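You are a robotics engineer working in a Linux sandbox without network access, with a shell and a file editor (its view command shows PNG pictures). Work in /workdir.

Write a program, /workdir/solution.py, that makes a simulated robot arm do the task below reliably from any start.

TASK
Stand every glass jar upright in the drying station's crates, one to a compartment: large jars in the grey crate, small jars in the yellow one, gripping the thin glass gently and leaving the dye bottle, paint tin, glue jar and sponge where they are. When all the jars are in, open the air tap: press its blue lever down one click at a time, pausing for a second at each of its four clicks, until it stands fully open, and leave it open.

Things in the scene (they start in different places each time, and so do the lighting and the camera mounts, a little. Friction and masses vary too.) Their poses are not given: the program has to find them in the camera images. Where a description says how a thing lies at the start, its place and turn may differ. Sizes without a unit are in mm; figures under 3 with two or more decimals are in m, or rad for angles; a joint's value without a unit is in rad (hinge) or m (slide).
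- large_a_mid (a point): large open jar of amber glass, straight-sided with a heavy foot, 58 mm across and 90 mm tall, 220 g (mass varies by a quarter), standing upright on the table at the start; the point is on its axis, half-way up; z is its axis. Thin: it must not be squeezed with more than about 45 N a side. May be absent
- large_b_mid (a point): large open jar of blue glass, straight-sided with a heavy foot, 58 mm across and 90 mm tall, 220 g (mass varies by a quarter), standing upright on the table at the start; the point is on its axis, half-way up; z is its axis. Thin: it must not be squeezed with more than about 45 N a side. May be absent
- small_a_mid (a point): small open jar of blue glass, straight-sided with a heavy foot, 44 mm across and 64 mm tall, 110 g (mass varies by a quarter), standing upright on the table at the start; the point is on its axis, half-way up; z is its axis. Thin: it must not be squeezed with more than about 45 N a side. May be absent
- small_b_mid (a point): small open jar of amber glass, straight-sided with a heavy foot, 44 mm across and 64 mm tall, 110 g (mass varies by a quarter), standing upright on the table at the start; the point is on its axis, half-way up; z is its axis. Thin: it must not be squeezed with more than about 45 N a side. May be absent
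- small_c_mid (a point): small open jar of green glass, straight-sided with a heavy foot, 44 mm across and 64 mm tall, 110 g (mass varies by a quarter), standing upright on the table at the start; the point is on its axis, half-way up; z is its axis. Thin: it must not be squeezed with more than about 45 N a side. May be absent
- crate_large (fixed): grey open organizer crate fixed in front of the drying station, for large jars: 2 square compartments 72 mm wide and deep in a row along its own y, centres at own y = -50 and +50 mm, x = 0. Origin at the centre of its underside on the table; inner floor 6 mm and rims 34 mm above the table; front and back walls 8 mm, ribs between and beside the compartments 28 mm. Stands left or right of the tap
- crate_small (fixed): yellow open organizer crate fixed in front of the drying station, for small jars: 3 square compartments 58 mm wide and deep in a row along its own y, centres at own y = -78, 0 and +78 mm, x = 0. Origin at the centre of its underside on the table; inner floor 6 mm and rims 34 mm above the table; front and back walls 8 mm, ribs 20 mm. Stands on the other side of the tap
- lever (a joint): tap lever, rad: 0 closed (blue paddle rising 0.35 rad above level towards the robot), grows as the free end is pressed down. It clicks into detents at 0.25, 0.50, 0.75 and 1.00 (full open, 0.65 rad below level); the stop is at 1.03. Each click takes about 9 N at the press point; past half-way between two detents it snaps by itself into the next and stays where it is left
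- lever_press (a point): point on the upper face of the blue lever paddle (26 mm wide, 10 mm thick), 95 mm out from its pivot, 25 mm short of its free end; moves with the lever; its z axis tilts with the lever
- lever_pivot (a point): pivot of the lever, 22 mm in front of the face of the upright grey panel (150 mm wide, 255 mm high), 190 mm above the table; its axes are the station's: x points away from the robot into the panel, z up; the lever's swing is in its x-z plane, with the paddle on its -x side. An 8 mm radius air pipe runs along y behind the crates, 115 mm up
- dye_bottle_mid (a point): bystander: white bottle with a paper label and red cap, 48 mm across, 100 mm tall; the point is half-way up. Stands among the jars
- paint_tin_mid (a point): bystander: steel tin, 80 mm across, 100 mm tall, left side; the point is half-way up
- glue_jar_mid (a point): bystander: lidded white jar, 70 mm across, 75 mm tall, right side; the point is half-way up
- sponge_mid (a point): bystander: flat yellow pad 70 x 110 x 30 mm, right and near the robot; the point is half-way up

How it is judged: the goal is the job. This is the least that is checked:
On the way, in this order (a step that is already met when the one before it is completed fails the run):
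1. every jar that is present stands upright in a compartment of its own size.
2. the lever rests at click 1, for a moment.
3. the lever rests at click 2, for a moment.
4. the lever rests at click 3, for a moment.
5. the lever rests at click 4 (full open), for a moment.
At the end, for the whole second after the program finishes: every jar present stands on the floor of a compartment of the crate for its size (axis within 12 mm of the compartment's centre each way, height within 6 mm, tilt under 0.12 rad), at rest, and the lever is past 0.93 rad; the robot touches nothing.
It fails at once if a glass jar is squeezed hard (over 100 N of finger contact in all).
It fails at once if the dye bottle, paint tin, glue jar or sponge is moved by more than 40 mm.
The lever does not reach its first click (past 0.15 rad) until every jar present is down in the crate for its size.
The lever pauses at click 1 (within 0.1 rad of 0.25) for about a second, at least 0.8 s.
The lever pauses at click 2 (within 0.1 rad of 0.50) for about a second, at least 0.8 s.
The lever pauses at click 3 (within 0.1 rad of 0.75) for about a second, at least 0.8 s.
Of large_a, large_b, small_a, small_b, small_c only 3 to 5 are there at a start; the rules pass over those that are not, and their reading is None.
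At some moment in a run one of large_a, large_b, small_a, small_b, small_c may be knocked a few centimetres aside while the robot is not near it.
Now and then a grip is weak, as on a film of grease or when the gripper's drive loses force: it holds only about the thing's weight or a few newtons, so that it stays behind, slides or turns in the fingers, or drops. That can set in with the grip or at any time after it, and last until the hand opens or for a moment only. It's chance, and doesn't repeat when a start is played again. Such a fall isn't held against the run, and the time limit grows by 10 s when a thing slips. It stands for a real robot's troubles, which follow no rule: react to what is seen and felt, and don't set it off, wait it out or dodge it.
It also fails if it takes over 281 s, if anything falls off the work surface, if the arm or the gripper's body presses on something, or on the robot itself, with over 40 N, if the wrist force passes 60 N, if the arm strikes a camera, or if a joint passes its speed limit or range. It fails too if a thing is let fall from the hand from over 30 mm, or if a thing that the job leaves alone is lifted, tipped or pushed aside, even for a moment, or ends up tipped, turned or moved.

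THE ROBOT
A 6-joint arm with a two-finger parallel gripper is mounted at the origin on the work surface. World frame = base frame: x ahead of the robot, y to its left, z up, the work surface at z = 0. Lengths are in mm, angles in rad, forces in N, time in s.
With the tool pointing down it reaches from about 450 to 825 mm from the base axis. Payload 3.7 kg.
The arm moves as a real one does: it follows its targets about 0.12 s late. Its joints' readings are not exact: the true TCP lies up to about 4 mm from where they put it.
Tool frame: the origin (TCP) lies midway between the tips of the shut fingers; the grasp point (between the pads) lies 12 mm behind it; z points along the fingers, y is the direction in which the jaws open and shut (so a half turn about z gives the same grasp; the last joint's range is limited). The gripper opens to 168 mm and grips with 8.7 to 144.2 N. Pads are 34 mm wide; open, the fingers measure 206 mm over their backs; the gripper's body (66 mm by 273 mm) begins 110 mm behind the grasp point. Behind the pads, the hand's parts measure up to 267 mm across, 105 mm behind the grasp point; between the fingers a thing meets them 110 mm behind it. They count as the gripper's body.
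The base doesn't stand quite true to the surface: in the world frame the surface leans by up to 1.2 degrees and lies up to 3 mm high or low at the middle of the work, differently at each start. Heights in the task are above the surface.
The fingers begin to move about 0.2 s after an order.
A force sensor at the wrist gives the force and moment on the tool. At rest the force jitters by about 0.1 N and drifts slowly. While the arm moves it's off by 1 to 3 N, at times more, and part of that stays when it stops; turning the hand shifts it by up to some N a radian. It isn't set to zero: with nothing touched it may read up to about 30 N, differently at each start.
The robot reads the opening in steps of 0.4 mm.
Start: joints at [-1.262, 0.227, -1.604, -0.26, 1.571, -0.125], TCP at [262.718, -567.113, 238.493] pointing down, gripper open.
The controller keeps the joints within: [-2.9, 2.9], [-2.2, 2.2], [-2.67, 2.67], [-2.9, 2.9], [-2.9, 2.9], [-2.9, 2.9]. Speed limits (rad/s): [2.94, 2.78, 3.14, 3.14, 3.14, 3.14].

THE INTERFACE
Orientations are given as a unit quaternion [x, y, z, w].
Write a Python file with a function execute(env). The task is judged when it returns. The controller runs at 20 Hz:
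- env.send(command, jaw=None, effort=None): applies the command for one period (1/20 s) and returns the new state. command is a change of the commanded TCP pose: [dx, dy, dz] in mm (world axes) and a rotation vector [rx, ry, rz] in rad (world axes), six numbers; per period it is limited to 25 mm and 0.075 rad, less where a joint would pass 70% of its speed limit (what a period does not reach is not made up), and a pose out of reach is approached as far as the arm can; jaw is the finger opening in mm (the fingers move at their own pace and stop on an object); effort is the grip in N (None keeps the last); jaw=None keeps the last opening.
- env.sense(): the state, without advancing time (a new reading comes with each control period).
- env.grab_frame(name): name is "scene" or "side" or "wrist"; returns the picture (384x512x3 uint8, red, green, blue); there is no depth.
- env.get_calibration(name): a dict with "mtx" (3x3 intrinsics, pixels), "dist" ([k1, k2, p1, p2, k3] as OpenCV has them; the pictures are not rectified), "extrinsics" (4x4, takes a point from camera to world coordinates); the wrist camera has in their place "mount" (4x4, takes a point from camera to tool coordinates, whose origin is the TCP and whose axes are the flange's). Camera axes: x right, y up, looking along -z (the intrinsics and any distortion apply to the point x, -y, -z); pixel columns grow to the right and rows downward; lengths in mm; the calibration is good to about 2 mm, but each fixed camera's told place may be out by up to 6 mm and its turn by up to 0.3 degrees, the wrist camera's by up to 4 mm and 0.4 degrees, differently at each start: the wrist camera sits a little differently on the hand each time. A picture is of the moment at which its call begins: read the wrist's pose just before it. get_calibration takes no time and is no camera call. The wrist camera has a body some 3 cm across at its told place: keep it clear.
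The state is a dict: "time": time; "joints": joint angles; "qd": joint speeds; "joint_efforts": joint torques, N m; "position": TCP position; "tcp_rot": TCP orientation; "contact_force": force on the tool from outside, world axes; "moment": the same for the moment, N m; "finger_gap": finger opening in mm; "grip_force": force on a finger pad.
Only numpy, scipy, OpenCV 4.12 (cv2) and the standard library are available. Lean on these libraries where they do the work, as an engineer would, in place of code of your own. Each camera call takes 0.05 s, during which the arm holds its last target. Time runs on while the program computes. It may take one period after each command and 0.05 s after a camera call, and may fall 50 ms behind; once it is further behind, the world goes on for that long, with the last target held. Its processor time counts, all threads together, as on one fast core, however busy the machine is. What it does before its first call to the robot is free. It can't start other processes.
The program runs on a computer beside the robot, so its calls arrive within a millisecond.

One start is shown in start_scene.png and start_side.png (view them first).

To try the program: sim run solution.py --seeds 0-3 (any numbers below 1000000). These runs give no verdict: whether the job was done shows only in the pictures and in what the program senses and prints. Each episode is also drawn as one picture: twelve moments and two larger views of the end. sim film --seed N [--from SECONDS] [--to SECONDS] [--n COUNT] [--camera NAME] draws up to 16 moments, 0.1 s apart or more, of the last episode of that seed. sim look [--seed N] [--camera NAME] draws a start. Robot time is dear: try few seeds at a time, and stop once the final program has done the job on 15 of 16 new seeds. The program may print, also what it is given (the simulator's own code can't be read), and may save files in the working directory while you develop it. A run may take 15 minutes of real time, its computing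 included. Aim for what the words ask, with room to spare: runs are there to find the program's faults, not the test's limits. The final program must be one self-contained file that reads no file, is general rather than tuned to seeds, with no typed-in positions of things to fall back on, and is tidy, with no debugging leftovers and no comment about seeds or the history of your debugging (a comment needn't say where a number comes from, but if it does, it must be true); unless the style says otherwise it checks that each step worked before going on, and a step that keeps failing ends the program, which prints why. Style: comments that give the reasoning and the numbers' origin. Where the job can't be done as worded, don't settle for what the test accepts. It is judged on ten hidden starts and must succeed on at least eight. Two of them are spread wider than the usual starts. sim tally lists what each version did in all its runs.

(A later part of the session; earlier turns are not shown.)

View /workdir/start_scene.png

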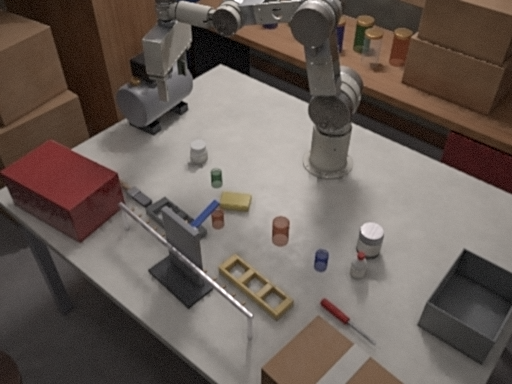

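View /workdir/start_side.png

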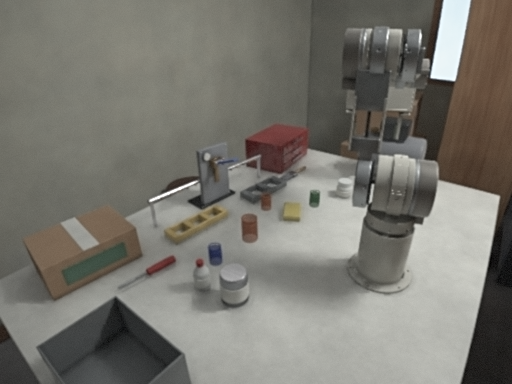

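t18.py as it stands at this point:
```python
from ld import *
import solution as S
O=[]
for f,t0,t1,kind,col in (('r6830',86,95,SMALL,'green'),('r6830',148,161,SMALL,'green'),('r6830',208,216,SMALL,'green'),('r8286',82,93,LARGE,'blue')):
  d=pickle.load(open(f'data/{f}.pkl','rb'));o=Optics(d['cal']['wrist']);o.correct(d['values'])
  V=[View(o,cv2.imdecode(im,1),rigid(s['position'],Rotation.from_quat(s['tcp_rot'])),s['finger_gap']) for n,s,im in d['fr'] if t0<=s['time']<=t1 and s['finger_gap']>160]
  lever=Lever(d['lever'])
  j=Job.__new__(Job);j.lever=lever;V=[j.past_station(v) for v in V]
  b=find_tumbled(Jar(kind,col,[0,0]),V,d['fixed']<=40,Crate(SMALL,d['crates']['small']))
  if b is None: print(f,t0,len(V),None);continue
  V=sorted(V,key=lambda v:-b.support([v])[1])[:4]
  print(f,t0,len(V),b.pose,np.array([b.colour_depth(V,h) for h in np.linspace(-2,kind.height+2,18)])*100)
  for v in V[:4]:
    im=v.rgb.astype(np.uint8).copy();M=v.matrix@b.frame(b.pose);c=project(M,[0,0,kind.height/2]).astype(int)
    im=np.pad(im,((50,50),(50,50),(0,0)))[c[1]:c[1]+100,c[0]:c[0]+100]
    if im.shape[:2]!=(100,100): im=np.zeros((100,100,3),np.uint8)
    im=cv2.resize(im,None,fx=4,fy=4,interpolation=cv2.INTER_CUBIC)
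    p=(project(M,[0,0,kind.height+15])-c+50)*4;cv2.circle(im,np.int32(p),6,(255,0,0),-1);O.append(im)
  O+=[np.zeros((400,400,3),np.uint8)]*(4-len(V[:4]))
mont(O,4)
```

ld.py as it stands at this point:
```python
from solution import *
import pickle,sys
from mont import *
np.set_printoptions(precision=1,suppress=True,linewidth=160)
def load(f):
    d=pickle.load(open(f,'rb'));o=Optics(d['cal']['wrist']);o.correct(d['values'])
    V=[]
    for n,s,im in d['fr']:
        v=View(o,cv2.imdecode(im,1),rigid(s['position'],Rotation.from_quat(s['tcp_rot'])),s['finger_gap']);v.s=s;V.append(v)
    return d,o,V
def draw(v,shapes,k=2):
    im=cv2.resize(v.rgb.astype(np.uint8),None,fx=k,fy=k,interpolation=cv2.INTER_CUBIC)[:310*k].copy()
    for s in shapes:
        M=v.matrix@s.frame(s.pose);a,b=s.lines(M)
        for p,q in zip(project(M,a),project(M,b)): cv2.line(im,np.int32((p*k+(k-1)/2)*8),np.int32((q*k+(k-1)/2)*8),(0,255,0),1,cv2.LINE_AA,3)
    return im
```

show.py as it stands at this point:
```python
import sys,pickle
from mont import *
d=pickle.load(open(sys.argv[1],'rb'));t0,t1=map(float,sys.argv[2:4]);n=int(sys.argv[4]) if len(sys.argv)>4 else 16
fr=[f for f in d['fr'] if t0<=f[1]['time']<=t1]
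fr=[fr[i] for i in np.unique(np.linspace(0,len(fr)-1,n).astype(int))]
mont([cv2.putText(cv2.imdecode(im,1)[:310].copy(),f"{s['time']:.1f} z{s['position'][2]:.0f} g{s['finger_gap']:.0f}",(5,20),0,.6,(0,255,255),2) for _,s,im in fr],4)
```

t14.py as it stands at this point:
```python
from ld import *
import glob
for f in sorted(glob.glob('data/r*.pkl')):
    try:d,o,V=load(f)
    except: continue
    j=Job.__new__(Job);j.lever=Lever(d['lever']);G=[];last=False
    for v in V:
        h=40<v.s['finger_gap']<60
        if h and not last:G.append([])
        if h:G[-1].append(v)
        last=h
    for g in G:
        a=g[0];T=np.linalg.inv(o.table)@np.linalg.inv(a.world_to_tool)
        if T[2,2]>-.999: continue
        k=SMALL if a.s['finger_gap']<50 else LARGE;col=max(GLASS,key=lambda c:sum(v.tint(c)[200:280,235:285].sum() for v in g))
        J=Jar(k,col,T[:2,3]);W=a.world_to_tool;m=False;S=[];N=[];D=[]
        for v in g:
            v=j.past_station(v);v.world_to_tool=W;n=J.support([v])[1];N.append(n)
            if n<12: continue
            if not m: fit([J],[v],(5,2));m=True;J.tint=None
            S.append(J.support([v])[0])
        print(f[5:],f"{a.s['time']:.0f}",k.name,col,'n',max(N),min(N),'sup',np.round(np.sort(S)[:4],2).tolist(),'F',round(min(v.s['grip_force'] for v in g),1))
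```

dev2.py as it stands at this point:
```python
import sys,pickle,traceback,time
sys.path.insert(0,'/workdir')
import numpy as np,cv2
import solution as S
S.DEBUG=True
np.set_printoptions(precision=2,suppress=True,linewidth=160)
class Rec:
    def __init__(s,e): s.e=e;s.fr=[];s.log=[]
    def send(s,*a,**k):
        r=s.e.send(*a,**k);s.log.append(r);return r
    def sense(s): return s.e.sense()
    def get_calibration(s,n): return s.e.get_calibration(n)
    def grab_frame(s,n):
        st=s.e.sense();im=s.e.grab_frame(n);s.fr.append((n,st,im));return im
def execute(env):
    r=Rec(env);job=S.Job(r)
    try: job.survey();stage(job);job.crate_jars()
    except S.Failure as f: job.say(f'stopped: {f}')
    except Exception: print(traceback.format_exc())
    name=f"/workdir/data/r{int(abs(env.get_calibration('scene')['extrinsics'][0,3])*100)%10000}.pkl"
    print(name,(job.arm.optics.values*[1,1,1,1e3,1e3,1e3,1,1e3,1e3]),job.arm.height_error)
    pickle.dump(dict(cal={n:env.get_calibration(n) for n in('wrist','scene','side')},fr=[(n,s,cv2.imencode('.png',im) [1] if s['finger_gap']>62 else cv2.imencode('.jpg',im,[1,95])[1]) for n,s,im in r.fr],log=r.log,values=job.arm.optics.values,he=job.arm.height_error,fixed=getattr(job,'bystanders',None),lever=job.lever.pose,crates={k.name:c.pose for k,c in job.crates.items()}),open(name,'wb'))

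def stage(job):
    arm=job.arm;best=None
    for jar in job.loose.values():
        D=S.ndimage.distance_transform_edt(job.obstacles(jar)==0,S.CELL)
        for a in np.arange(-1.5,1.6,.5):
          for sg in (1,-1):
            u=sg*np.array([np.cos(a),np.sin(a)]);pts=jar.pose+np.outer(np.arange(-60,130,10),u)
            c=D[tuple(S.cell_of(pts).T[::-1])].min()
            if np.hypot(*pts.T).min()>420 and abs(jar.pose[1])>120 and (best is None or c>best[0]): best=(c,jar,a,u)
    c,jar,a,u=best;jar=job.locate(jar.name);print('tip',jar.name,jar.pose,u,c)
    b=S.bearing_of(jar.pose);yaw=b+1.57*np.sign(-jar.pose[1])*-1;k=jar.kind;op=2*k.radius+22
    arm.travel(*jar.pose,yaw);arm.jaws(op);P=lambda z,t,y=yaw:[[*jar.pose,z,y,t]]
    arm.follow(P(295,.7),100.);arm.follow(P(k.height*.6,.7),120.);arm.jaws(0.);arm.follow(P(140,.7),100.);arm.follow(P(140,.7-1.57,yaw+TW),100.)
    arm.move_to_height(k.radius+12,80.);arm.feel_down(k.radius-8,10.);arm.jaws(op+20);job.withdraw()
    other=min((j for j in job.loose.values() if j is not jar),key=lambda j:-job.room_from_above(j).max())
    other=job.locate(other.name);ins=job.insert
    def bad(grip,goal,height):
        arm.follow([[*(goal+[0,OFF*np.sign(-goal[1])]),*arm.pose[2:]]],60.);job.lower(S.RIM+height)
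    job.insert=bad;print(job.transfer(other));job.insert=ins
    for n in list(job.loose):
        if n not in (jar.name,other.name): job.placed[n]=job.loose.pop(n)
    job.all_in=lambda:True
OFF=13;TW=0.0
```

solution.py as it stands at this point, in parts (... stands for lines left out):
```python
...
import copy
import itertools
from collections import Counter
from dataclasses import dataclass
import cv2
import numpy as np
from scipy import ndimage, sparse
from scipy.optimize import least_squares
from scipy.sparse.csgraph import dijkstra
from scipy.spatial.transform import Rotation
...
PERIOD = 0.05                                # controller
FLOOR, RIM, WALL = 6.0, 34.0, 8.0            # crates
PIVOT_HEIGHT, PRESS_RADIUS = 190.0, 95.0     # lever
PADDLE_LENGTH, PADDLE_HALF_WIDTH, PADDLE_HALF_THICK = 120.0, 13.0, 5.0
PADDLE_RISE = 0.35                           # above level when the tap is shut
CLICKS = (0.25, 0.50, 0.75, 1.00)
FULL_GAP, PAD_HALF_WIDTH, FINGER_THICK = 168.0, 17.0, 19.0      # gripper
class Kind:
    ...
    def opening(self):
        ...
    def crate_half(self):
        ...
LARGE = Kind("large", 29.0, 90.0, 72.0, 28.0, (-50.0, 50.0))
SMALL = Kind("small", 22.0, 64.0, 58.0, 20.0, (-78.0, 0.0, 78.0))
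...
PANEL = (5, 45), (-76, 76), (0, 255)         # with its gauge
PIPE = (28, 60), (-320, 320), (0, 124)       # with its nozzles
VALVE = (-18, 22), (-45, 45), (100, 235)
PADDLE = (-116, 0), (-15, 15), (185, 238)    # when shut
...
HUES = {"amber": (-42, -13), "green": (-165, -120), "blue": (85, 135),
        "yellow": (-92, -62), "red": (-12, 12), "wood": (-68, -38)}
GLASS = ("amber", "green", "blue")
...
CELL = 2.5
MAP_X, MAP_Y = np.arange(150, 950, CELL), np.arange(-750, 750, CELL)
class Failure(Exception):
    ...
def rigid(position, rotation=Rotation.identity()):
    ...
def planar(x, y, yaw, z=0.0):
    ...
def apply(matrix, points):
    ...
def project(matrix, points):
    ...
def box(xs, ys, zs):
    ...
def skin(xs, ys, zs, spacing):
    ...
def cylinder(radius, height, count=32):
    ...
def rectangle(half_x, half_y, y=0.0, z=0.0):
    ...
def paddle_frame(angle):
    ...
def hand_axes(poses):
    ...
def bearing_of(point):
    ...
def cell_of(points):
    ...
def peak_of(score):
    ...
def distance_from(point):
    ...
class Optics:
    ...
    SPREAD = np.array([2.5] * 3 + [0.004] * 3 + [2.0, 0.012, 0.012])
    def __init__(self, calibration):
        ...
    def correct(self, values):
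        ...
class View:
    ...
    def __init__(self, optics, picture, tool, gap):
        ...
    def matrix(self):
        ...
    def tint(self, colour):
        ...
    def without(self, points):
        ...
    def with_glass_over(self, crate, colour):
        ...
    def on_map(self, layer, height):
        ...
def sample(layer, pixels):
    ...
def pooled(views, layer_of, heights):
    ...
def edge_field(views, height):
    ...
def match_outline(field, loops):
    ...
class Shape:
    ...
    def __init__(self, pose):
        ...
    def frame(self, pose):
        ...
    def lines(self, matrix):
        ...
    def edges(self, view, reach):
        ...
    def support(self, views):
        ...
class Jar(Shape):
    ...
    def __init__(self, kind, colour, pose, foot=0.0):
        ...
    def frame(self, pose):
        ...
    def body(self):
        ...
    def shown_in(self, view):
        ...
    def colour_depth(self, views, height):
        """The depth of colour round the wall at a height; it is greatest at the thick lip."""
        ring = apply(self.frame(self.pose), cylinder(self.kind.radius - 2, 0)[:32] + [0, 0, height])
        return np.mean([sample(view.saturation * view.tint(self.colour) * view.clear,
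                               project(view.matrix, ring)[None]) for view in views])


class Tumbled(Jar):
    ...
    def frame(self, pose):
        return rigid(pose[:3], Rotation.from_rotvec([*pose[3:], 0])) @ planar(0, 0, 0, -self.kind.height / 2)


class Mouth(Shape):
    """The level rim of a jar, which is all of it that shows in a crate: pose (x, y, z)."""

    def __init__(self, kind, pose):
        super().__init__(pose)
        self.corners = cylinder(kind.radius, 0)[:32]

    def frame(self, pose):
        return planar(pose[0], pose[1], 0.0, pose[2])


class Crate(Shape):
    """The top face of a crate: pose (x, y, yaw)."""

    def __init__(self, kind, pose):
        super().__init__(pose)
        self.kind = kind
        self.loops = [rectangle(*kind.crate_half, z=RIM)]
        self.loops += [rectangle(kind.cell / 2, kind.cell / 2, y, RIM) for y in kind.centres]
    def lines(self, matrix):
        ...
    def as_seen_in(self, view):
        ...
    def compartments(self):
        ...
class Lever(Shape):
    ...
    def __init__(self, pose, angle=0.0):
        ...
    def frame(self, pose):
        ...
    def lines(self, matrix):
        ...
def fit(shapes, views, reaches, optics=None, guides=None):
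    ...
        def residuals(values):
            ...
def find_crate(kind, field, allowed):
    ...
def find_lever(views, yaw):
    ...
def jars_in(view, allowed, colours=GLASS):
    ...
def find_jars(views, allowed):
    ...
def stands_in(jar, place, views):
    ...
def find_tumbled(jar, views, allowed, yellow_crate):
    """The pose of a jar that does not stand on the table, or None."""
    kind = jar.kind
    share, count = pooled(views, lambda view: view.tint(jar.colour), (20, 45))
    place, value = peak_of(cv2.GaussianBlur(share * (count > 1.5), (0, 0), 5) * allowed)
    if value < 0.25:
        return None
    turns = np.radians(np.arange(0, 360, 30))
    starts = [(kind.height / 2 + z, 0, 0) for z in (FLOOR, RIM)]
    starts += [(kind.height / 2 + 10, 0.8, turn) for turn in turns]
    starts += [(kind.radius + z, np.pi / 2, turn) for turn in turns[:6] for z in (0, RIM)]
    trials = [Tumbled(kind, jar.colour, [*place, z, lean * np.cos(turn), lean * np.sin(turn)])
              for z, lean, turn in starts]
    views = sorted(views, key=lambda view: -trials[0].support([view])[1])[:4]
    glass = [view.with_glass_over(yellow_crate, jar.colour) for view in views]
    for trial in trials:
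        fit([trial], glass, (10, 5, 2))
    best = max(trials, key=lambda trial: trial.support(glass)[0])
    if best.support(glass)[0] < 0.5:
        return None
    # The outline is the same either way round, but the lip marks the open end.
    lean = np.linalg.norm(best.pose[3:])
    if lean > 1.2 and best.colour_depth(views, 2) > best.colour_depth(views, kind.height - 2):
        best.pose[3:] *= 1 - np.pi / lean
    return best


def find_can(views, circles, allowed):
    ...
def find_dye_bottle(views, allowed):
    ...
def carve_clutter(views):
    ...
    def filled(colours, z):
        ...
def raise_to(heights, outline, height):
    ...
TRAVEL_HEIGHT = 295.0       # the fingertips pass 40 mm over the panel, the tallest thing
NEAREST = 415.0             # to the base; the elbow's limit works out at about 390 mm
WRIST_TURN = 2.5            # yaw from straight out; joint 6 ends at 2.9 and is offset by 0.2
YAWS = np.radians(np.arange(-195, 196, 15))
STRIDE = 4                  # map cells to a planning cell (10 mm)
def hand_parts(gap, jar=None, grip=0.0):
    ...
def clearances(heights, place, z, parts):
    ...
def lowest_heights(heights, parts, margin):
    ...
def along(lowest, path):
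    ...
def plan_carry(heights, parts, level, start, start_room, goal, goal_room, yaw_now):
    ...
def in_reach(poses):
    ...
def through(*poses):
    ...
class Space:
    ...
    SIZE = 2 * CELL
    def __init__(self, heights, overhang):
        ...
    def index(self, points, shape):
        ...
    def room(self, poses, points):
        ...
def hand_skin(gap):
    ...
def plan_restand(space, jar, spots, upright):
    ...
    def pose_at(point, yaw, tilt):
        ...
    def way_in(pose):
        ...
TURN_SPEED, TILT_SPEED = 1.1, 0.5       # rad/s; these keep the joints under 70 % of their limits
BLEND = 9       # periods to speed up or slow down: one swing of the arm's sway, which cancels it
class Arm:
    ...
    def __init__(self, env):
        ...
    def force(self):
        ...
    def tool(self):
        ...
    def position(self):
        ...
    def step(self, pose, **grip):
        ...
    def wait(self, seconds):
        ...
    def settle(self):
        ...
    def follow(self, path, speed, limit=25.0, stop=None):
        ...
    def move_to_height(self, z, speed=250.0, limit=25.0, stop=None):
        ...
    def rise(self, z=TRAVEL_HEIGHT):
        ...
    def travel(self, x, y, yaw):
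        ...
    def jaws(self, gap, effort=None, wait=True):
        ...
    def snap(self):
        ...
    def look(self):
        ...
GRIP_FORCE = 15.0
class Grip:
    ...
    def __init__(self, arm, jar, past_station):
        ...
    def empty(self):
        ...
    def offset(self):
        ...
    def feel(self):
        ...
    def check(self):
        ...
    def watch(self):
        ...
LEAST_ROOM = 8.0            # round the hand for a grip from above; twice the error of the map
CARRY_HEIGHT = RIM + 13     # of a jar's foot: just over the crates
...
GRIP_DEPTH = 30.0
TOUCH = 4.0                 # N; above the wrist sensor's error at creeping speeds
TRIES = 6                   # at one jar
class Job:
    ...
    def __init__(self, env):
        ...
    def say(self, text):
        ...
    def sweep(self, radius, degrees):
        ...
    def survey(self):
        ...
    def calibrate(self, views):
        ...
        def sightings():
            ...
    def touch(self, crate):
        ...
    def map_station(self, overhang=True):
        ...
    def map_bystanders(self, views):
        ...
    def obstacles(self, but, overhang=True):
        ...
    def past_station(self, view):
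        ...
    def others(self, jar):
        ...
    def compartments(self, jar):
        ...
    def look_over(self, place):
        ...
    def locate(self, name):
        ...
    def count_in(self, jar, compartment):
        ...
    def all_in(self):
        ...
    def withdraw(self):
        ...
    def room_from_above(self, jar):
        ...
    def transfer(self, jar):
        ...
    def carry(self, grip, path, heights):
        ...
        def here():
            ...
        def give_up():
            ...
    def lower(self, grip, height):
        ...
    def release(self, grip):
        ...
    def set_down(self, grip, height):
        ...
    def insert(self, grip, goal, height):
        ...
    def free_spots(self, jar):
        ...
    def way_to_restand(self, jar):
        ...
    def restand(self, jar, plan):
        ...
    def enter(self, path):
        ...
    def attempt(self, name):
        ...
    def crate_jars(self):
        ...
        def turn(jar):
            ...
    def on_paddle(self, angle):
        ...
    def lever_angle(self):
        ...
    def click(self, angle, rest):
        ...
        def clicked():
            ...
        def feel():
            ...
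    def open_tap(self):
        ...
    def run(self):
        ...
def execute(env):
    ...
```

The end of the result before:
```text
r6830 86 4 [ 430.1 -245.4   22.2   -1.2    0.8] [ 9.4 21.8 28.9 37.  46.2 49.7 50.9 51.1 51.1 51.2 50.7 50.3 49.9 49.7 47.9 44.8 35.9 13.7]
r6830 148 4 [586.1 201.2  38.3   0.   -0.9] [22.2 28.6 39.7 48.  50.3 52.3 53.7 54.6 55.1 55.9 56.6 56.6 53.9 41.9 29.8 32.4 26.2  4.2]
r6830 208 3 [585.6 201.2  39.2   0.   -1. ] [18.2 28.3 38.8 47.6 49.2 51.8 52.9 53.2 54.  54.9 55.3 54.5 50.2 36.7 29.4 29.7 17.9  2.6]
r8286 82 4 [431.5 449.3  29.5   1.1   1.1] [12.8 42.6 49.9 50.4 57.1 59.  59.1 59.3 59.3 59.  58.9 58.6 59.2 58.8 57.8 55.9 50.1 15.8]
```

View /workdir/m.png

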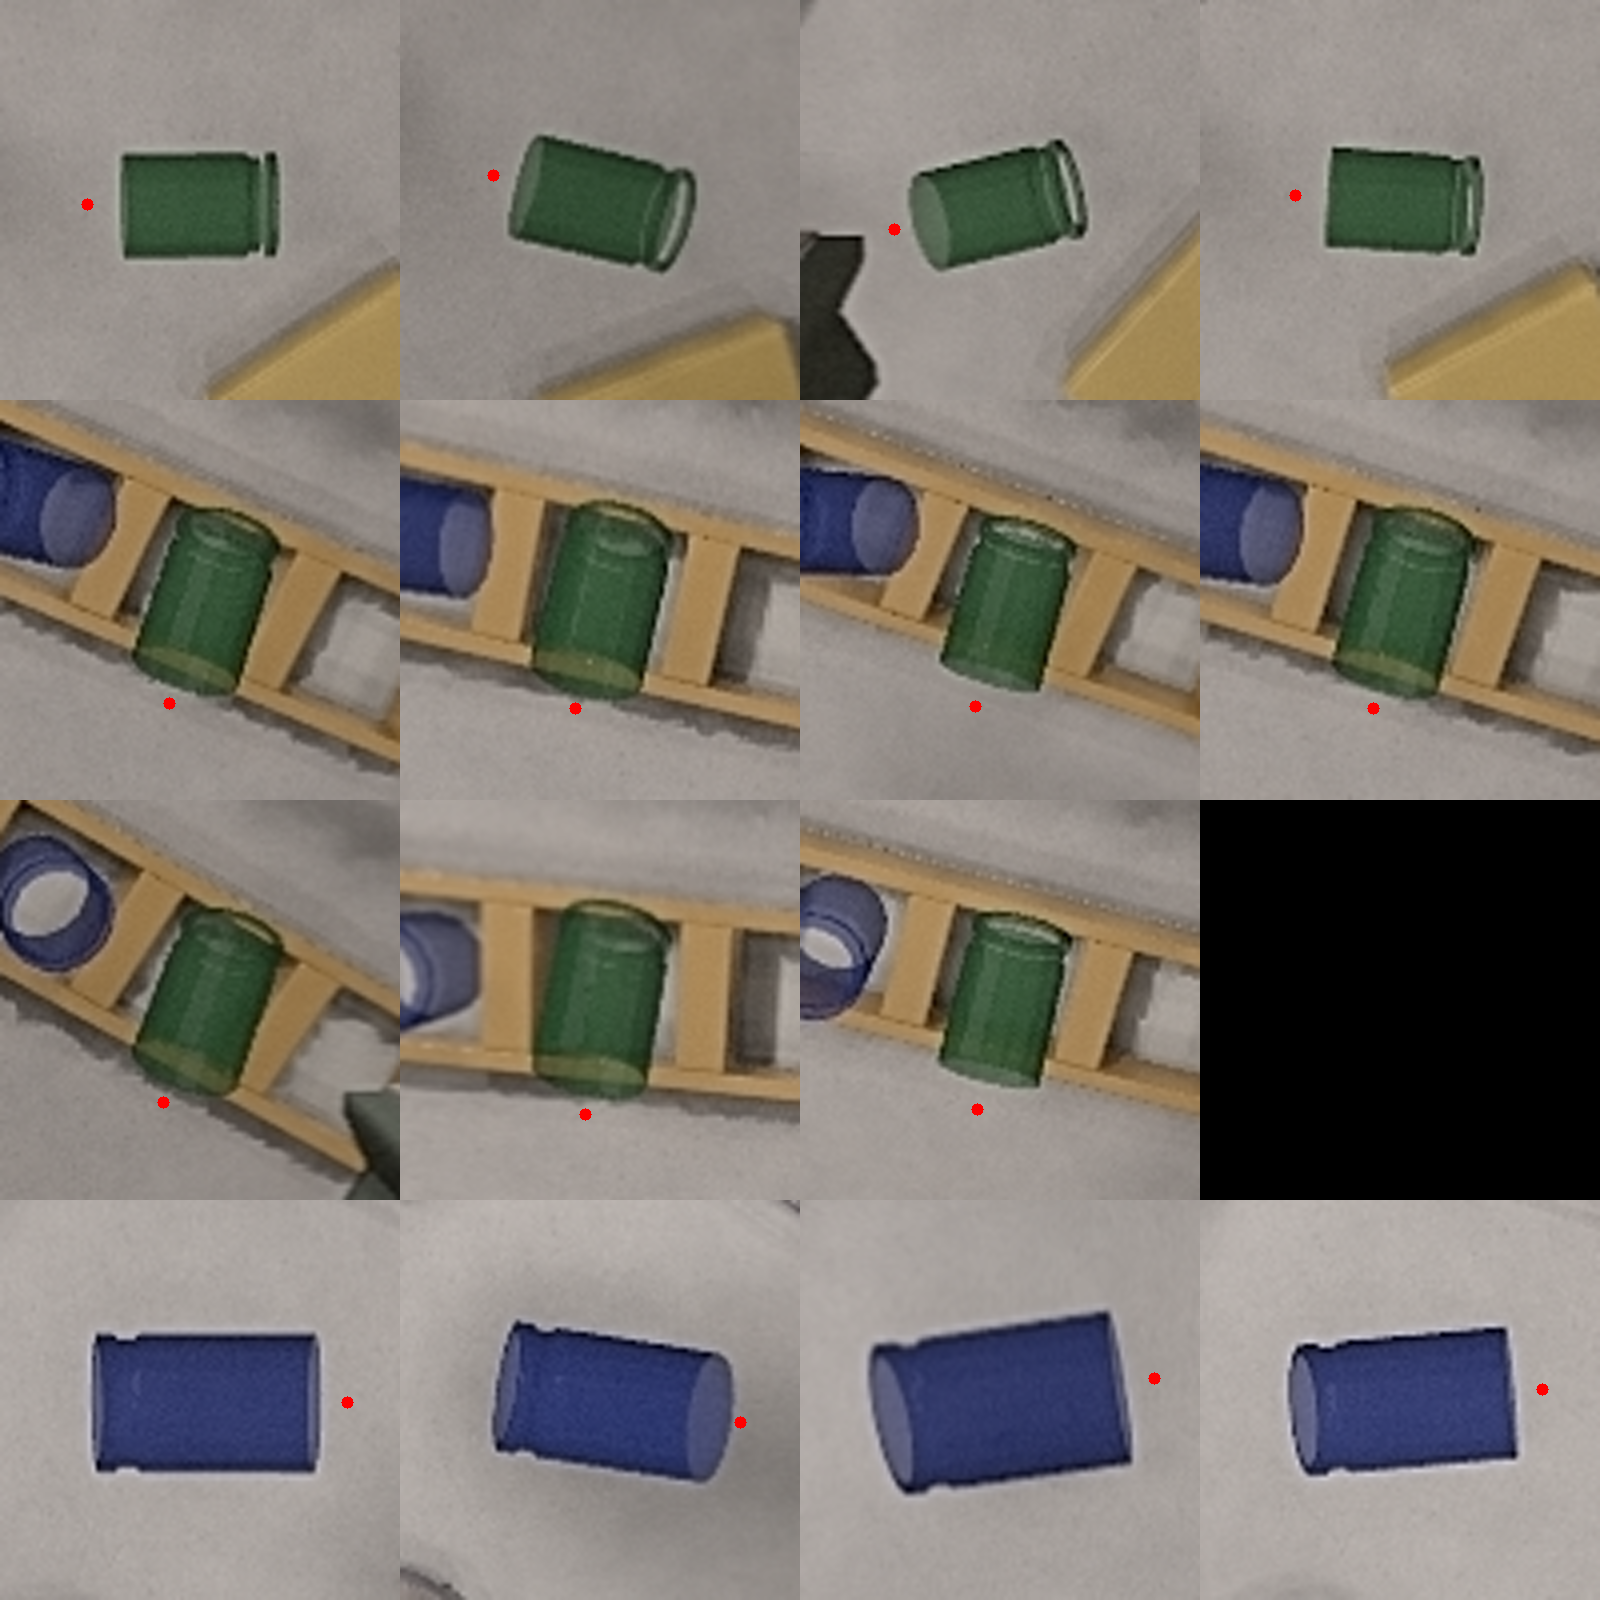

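```bash
cd /workdir && python - <<'E'
s=open('solution.py').read()
def r(a,b):
    global s
    assert s.count(a)==1,(s.count(a),a)
    s=s.replace(a,b)
r('''planar(0, 0, 0, -self.kind.height / 2)

''','''planar(0, 0, 0, -self.kind.height / 2)

    def neck(self, views):
        """How much wider it is near its foot than near its mouth; negative if they are mixed up.

        The pictures show a groove 2 mm deep, 10 to 16 % of the way down from the mouth.
        """
        across = np.outer([-1, 1], self.kind.radius + np.arange(-4, 3.1, 0.5)).ravel()
        down = np.array([0.11, 0.13, 0.15])
        total = 0.0
        for view in views:
            matrix = view.matrix @ self.frame(self.pose)
            camera = np.linalg.solve(matrix[:, :3], -matrix[:, 3])
            outline = matrix @ planar(0, 0, bearing_of(camera))      # the silhouette lies along this y
            foot, mouth = (project(outline, box([0], across, share * self.kind.height))[None]
                           for share in (down, 1 - down))
            glass = view.tint(self.colour) * view.saturation
            total += np.mean((sample(glass, foot) - sample(glass, mouth))
                             * sample(view.clear, foot) * sample(view.clear, mouth))
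        return total

''')
r('''    # The outline is the same either way round, but the lip marks the open end.
''','''    # A lying jar's outline fits either way round, but the neck marks the open end.
''')
r("best.colour_depth(views, 2) > best.colour_depth(views, kind.height - 2):","best.neck(views) < 0:")
r('"""The depth of colour round the wall at a height; it is greatest at the thick lip."""','"""The depth of its colour round the wall at a height."""')
open('solution.py','w').write(s)
E
sed -i 's/,np.array(\[b.colour_depth.*/,np.array([b.neck([v]) for v in V])*100)/' t18.py; python t18.py
cat > t19.py <<'E'
from ld import *
import glob
R=[]
for f in sorted(glob.glob('data/r*.pkl')):
  try: d=pickle.load(open(f,'rb'))
  except Exception: continue
  o=Optics(d['cal']['wrist']);o.correct(d['values'])
  V=[View(o,cv2.imdecode(im,1),rigid(s['position'],Rotation.from_quat(s['tcp_rot'])),s['finger_gap']) for n,s,im in d['fr'][6:13]]
  j=Job.__new__(Job);j.lever=Lever(d['lever']);V=[j.past_station(v) for v in V]
  for jar in find_jars(V,(distance_from((0,0))<750)).values():
    t=Tumbled(jar.kind,jar.colour,[*jar.pose,jar.kind.height/2,0,0])
    for v in V:
      M=v.matrix@t.frame(t.pose);c=np.linalg.solve(M[:,:3],-M[:,3]);a=np.arctan2(np.hypot(*c[:2]),c[2])
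      if jar.shown_in(v) and a>.5: R.append((GLASS.index(jar.colour),a,t.neck([v])*100))
R=np.array(R)
for i in range(3): print(GLASS[i],(R[:,0]==i).sum(),np.percentile(R[R[:,0]==i,2],[0,10,50,90]))
E
python t19.py
```

View /workdir/m.png

```text
r6830 86 4 [ 430.1 -245.4   22.2    1.4   -0.9] [13.8 10.   9.3 10.9]
r6830 148 4 [586.1 201.2  38.3   0.   -0.9] [14.6 21.5  4.3 21. ]
r6830 208 3 [585.6 201.2  39.2   0.   -1. ] [11.5 19.9 11.4]
r8286 82 4 [431.5 449.3  29.5  -1.1  -1.2] [11.  11.7 10.4  9.4]
amber 20 [-10.2  -8.9  -4.9  -2.4]
green 21 [-13.4  -9.   -4.9  -3. ]
blue 33 [-16.1 -12.   -6.5  -3. ]
```

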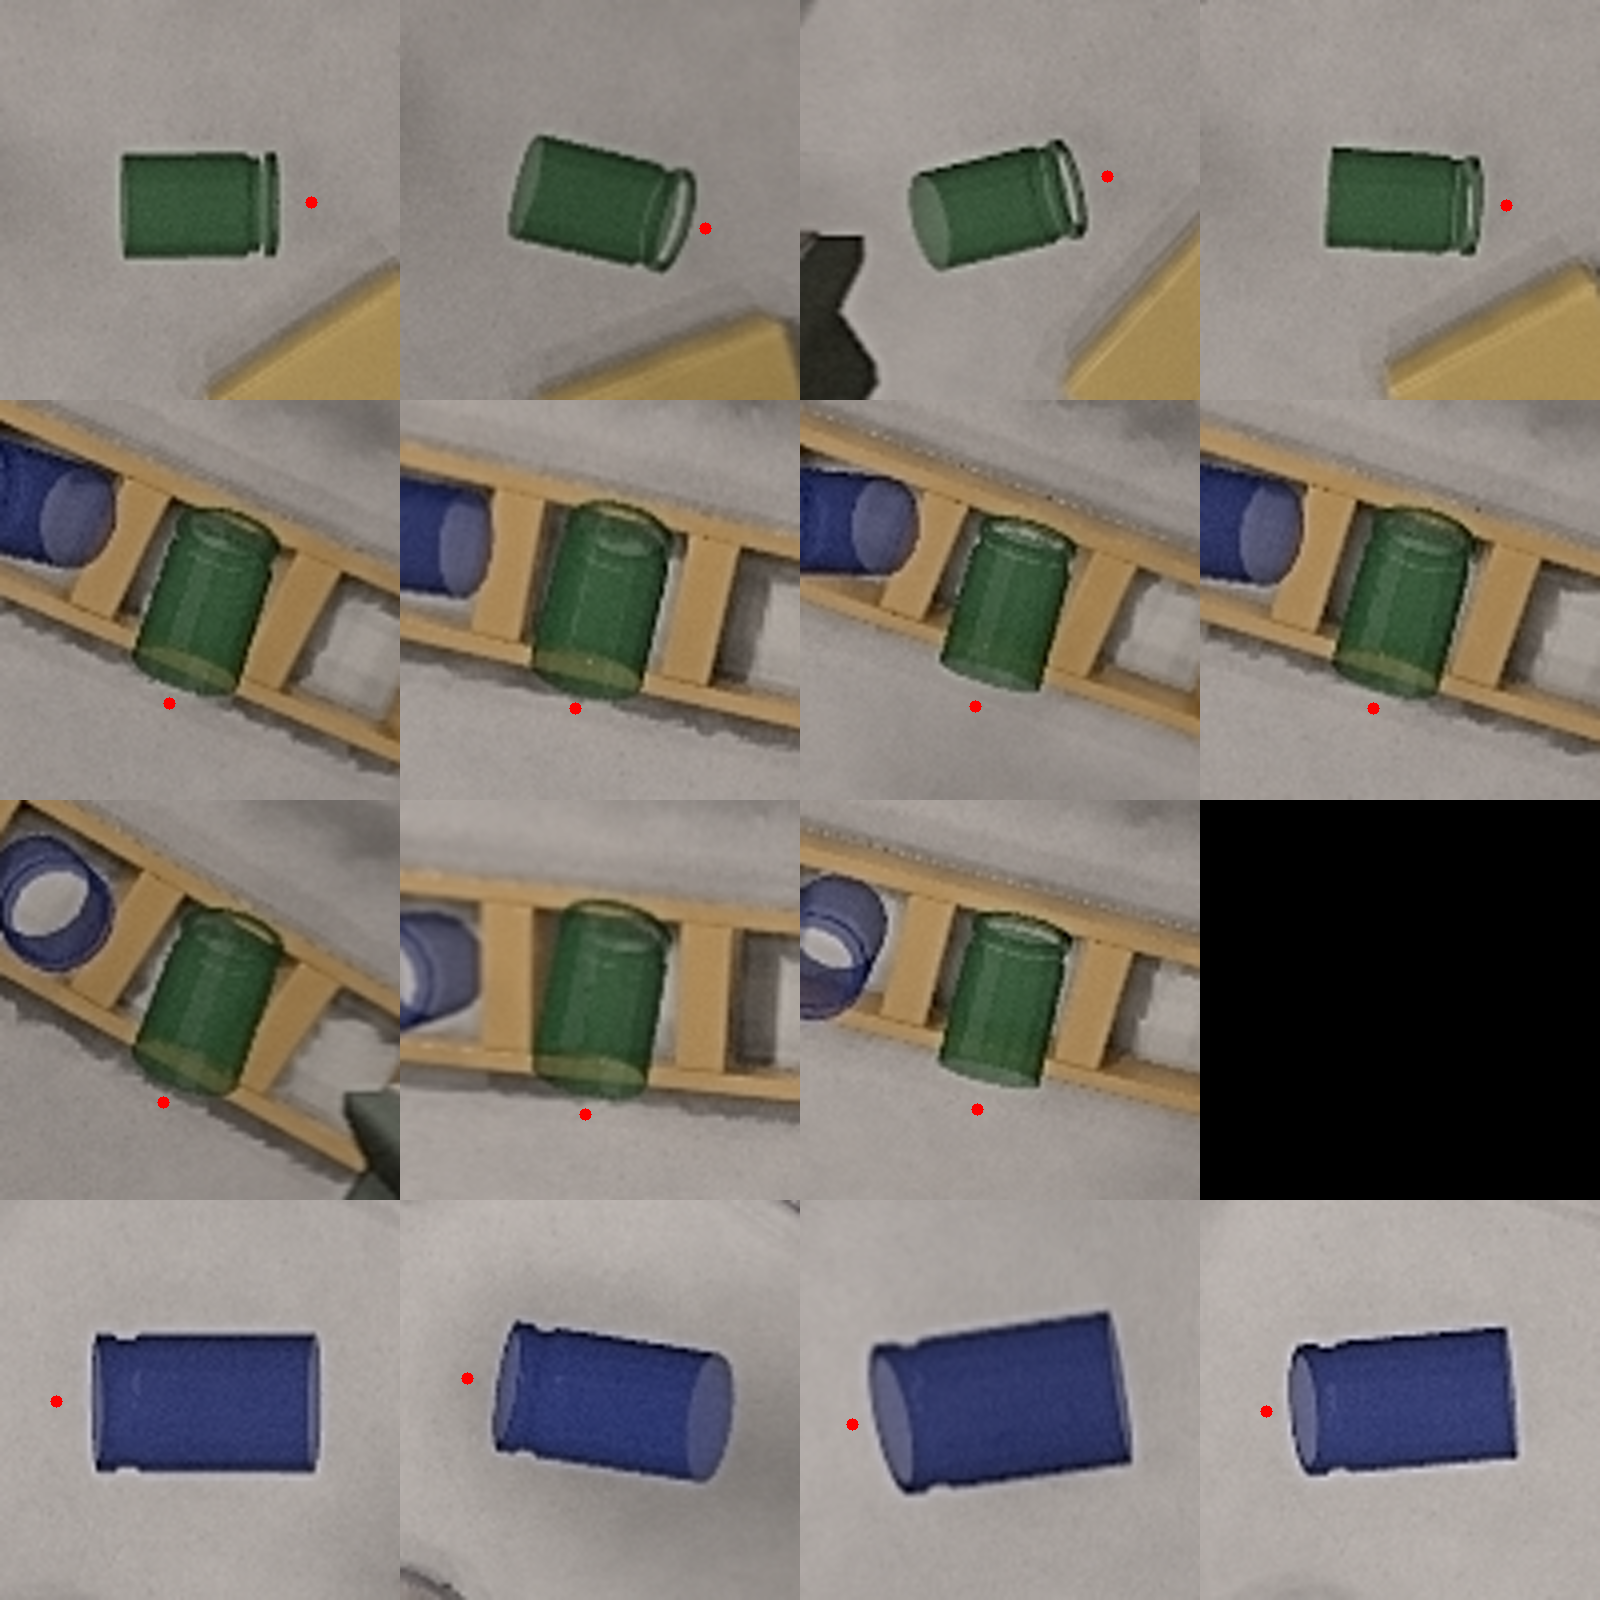

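```bash
cd /workdir && python - <<'E'
s=open('solution.py').read()
def r(a,b):
    global s
    assert s.count(a)==1,(s.count(a),a)
    s=s.replace(a,b)
r('''way down from the mouth.
        """''','''way down from the mouth.
        Seen from towards either end, the lip hides it, so views from the side count most.
        """''')
r('''            total += np.mean((sample(glass, foot) - sample(glass, mouth))
                             * sample(view.clear, foot) * sample(view.clear, mouth))
''','''            side_on = np.exp(-((camera[2] - self.kind.height / 2) / np.hypot(*camera[:2]) / 0.35) ** 2)
            total += side_on * np.mean((sample(glass, foot) - sample(glass, mouth))
                                       * sample(view.clear, foot) * sample(view.clear, mouth))
''')
open('solution.py','w').write(s)
s=open('dev2.py').read()
r("arm.feel_down(k.radius-8,10.)","arm.move_to_height(k.radius-8,10.,4.)")
r("job.lower(S.RIM+height)","job.lower(grip,S.RIM+height)")
r("    other=job.locate(other.name);ins","""    other=job.locate(other.name)
    h=other.kind.height-30;arm.jaws(other.kind.opening);arm.travel(*other.pose,S.YAWS[np.argmax(job.room_from_above(other))]);arm.move_to_height(h,100.)
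    g=S.Grip(arm,other,job.past_station);arm.jaws(other.kind.opening);arm.move_to_height(h+42,60.);arm.jaws(0.,wait=False);job.set_down(g,h)
    print('slid out: stopped at',arm.pose[2]-h,arm.state['finger_gap']);job.withdraw()
    other=job.locate(other.name);ins""")
open('dev2.py','w').write(s)
E
python t18.py; sim run dev2.py --seeds 5,103
```

```text
r6830 86 4 [ 430.1 -245.4   22.2    1.4   -0.9] [12.5  3.2  7.1  7.6]
r6830 148 4 [586.1 201.2  38.3   0.   -0.9] [2.4 1.7 2.3 3.2]
r6830 208 3 [585.6 201.2  39.2   0.   -1. ] [2.3 3.7 8.1]
r8286 82 4 [431.5 449.3  29.5  -1.1  -1.2] [10.9  8.1  7.4  7.2]
seed 5: ran (199.95 s, 13.5 s of it while the program computed)
  peaks (forces smoothed over 0.04 s; joint_speed as a share of its limit): {'wrist_N': 36.11, 'joint_speed': 0.4}
  printed:
      41.1 s  found: large blue jar, small amber jar, small green jar
    tip large blue jar [429.26 445.27] [-0.07  1.  ] 109.82941318244399
      62.5 s  the small green jar is 39 mm from where it was
    slid out: stopped at 35.77777777777777 33.745
    the small amber jar is not seen standing in its compartment
     111.5 s  moved the large blue jar to free table
     128.8 s  moved the large blue jar to free table
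     146.3 s  moved the large blue jar to free table
     163.7 s  moved the large blue jar to free table
     180.8 s  moved the large blue jar to free table
     198.2 s  moved the large blue jar to free table
     198.3 s  stopped: the large blue jar is not in its crate after 6 tries
    /workdir/data/r8286.pkl [-0.57  2.24 -1.06  0.6  -0.59  3.47 -1.08 17.4   4.17] -2.8787747662650034
seed 103: ran (183.07 s, 9.42 s of it while the program computed)
  peaks (forces smoothed over 0.04 s; joint_speed as a share of its limit): {'wrist_N': 22.27, 'joint_speed': 0.44}
  printed:
      42.1 s  found: small green jar, small blue jar, small amber jar, large amber jar, large blue jar
      45.4 s  the small amber jar is 38 mm from where it was
    tip small green jar [ 472.9  -370.06] [ 0.07 -1.  ] 104.67210707729161
    slid out: stopped at 35.77777777777777 47.64
    the large blue jar is not seen standing in its compartment
     119.4 s  moved the large blue jar to free table
     137.7 s  the large blue jar stands in its crate
     163.3 s  moved the small green jar to free table
     181.3 s  the small green jar stands in its crate
    /workdir/data/r6289.pkl [-1.16 -1.18 -1.34  4.67 -1.5   4.12 -0.59  2.06 -0.71] -2.8752916030029887
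seed 5 drawn, picture: /workdir/pics/film_39_5.png
seed 103 drawn, picture: /workdir/pics/film_39_103.png
2 run
```

View /workdir/pics/film_39_103.png

```bash
cd /workdir && python show.py data/r8286.pkl 92 150 20; sim tally | tail -4
```

View /workdir/m.png

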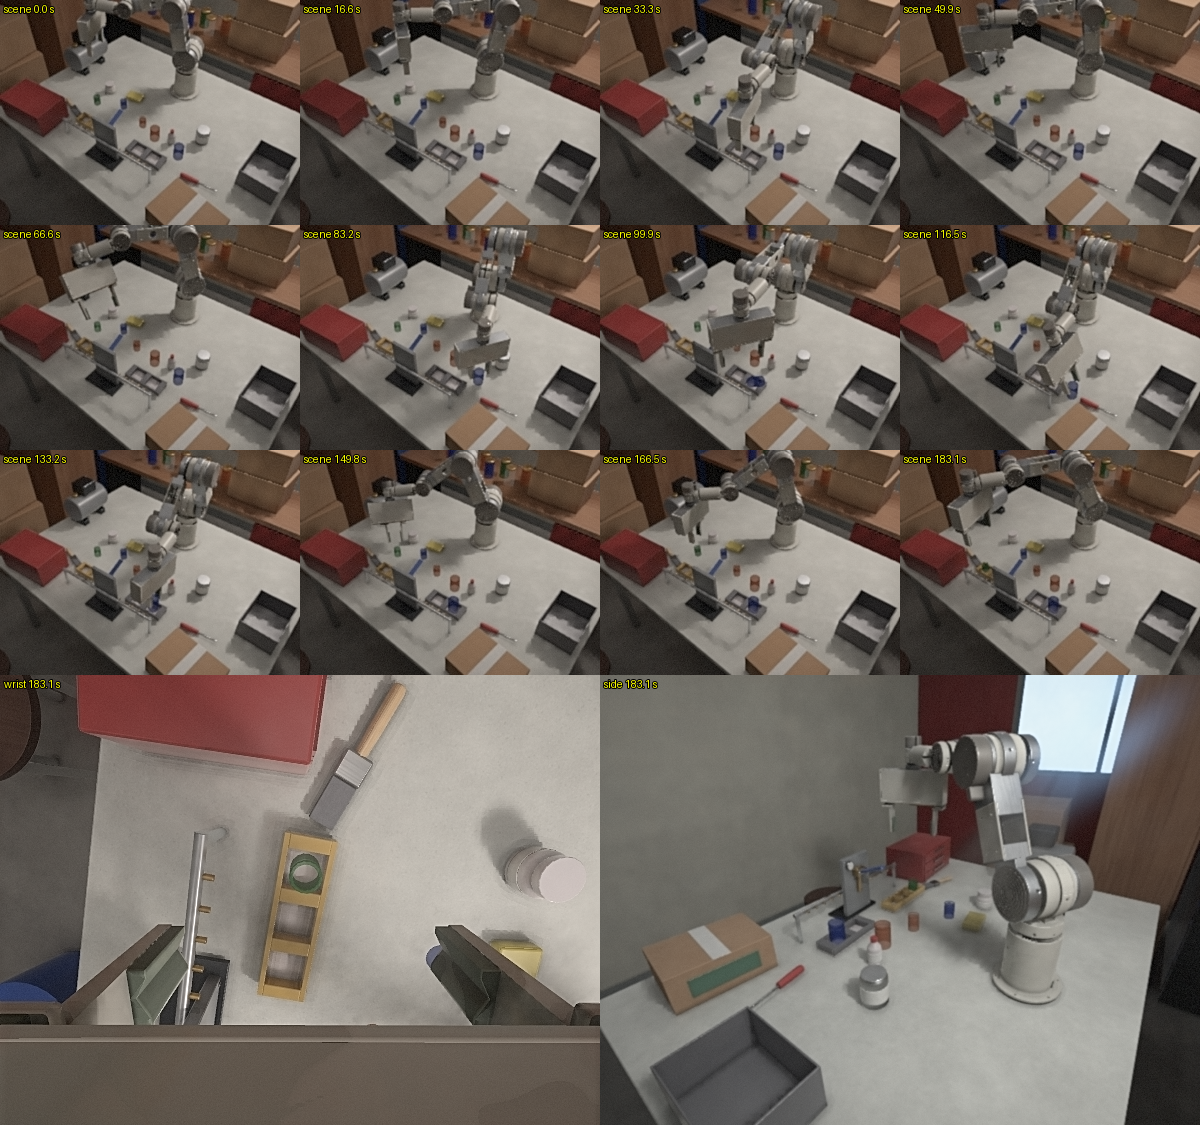

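```text
version 9, dev2.py: 2 runs, on seeds 3,5; peak wrist force 36 N, highest fall 19 mm, largest shift of a thing to be left alone 13 mm
version 10, solution.py: 4 runs, on seeds 100-103; peak wrist force 61 N, highest fall 14 mm, largest shift of a thing to be left alone 0 mm
version 11, dev2.py: 2 runs, on seeds 5,103; peak wrist force 36 N, highest fall 13 mm, largest shift of a thing to be left alone 20 mm
The program as it stands hasn't run.
```

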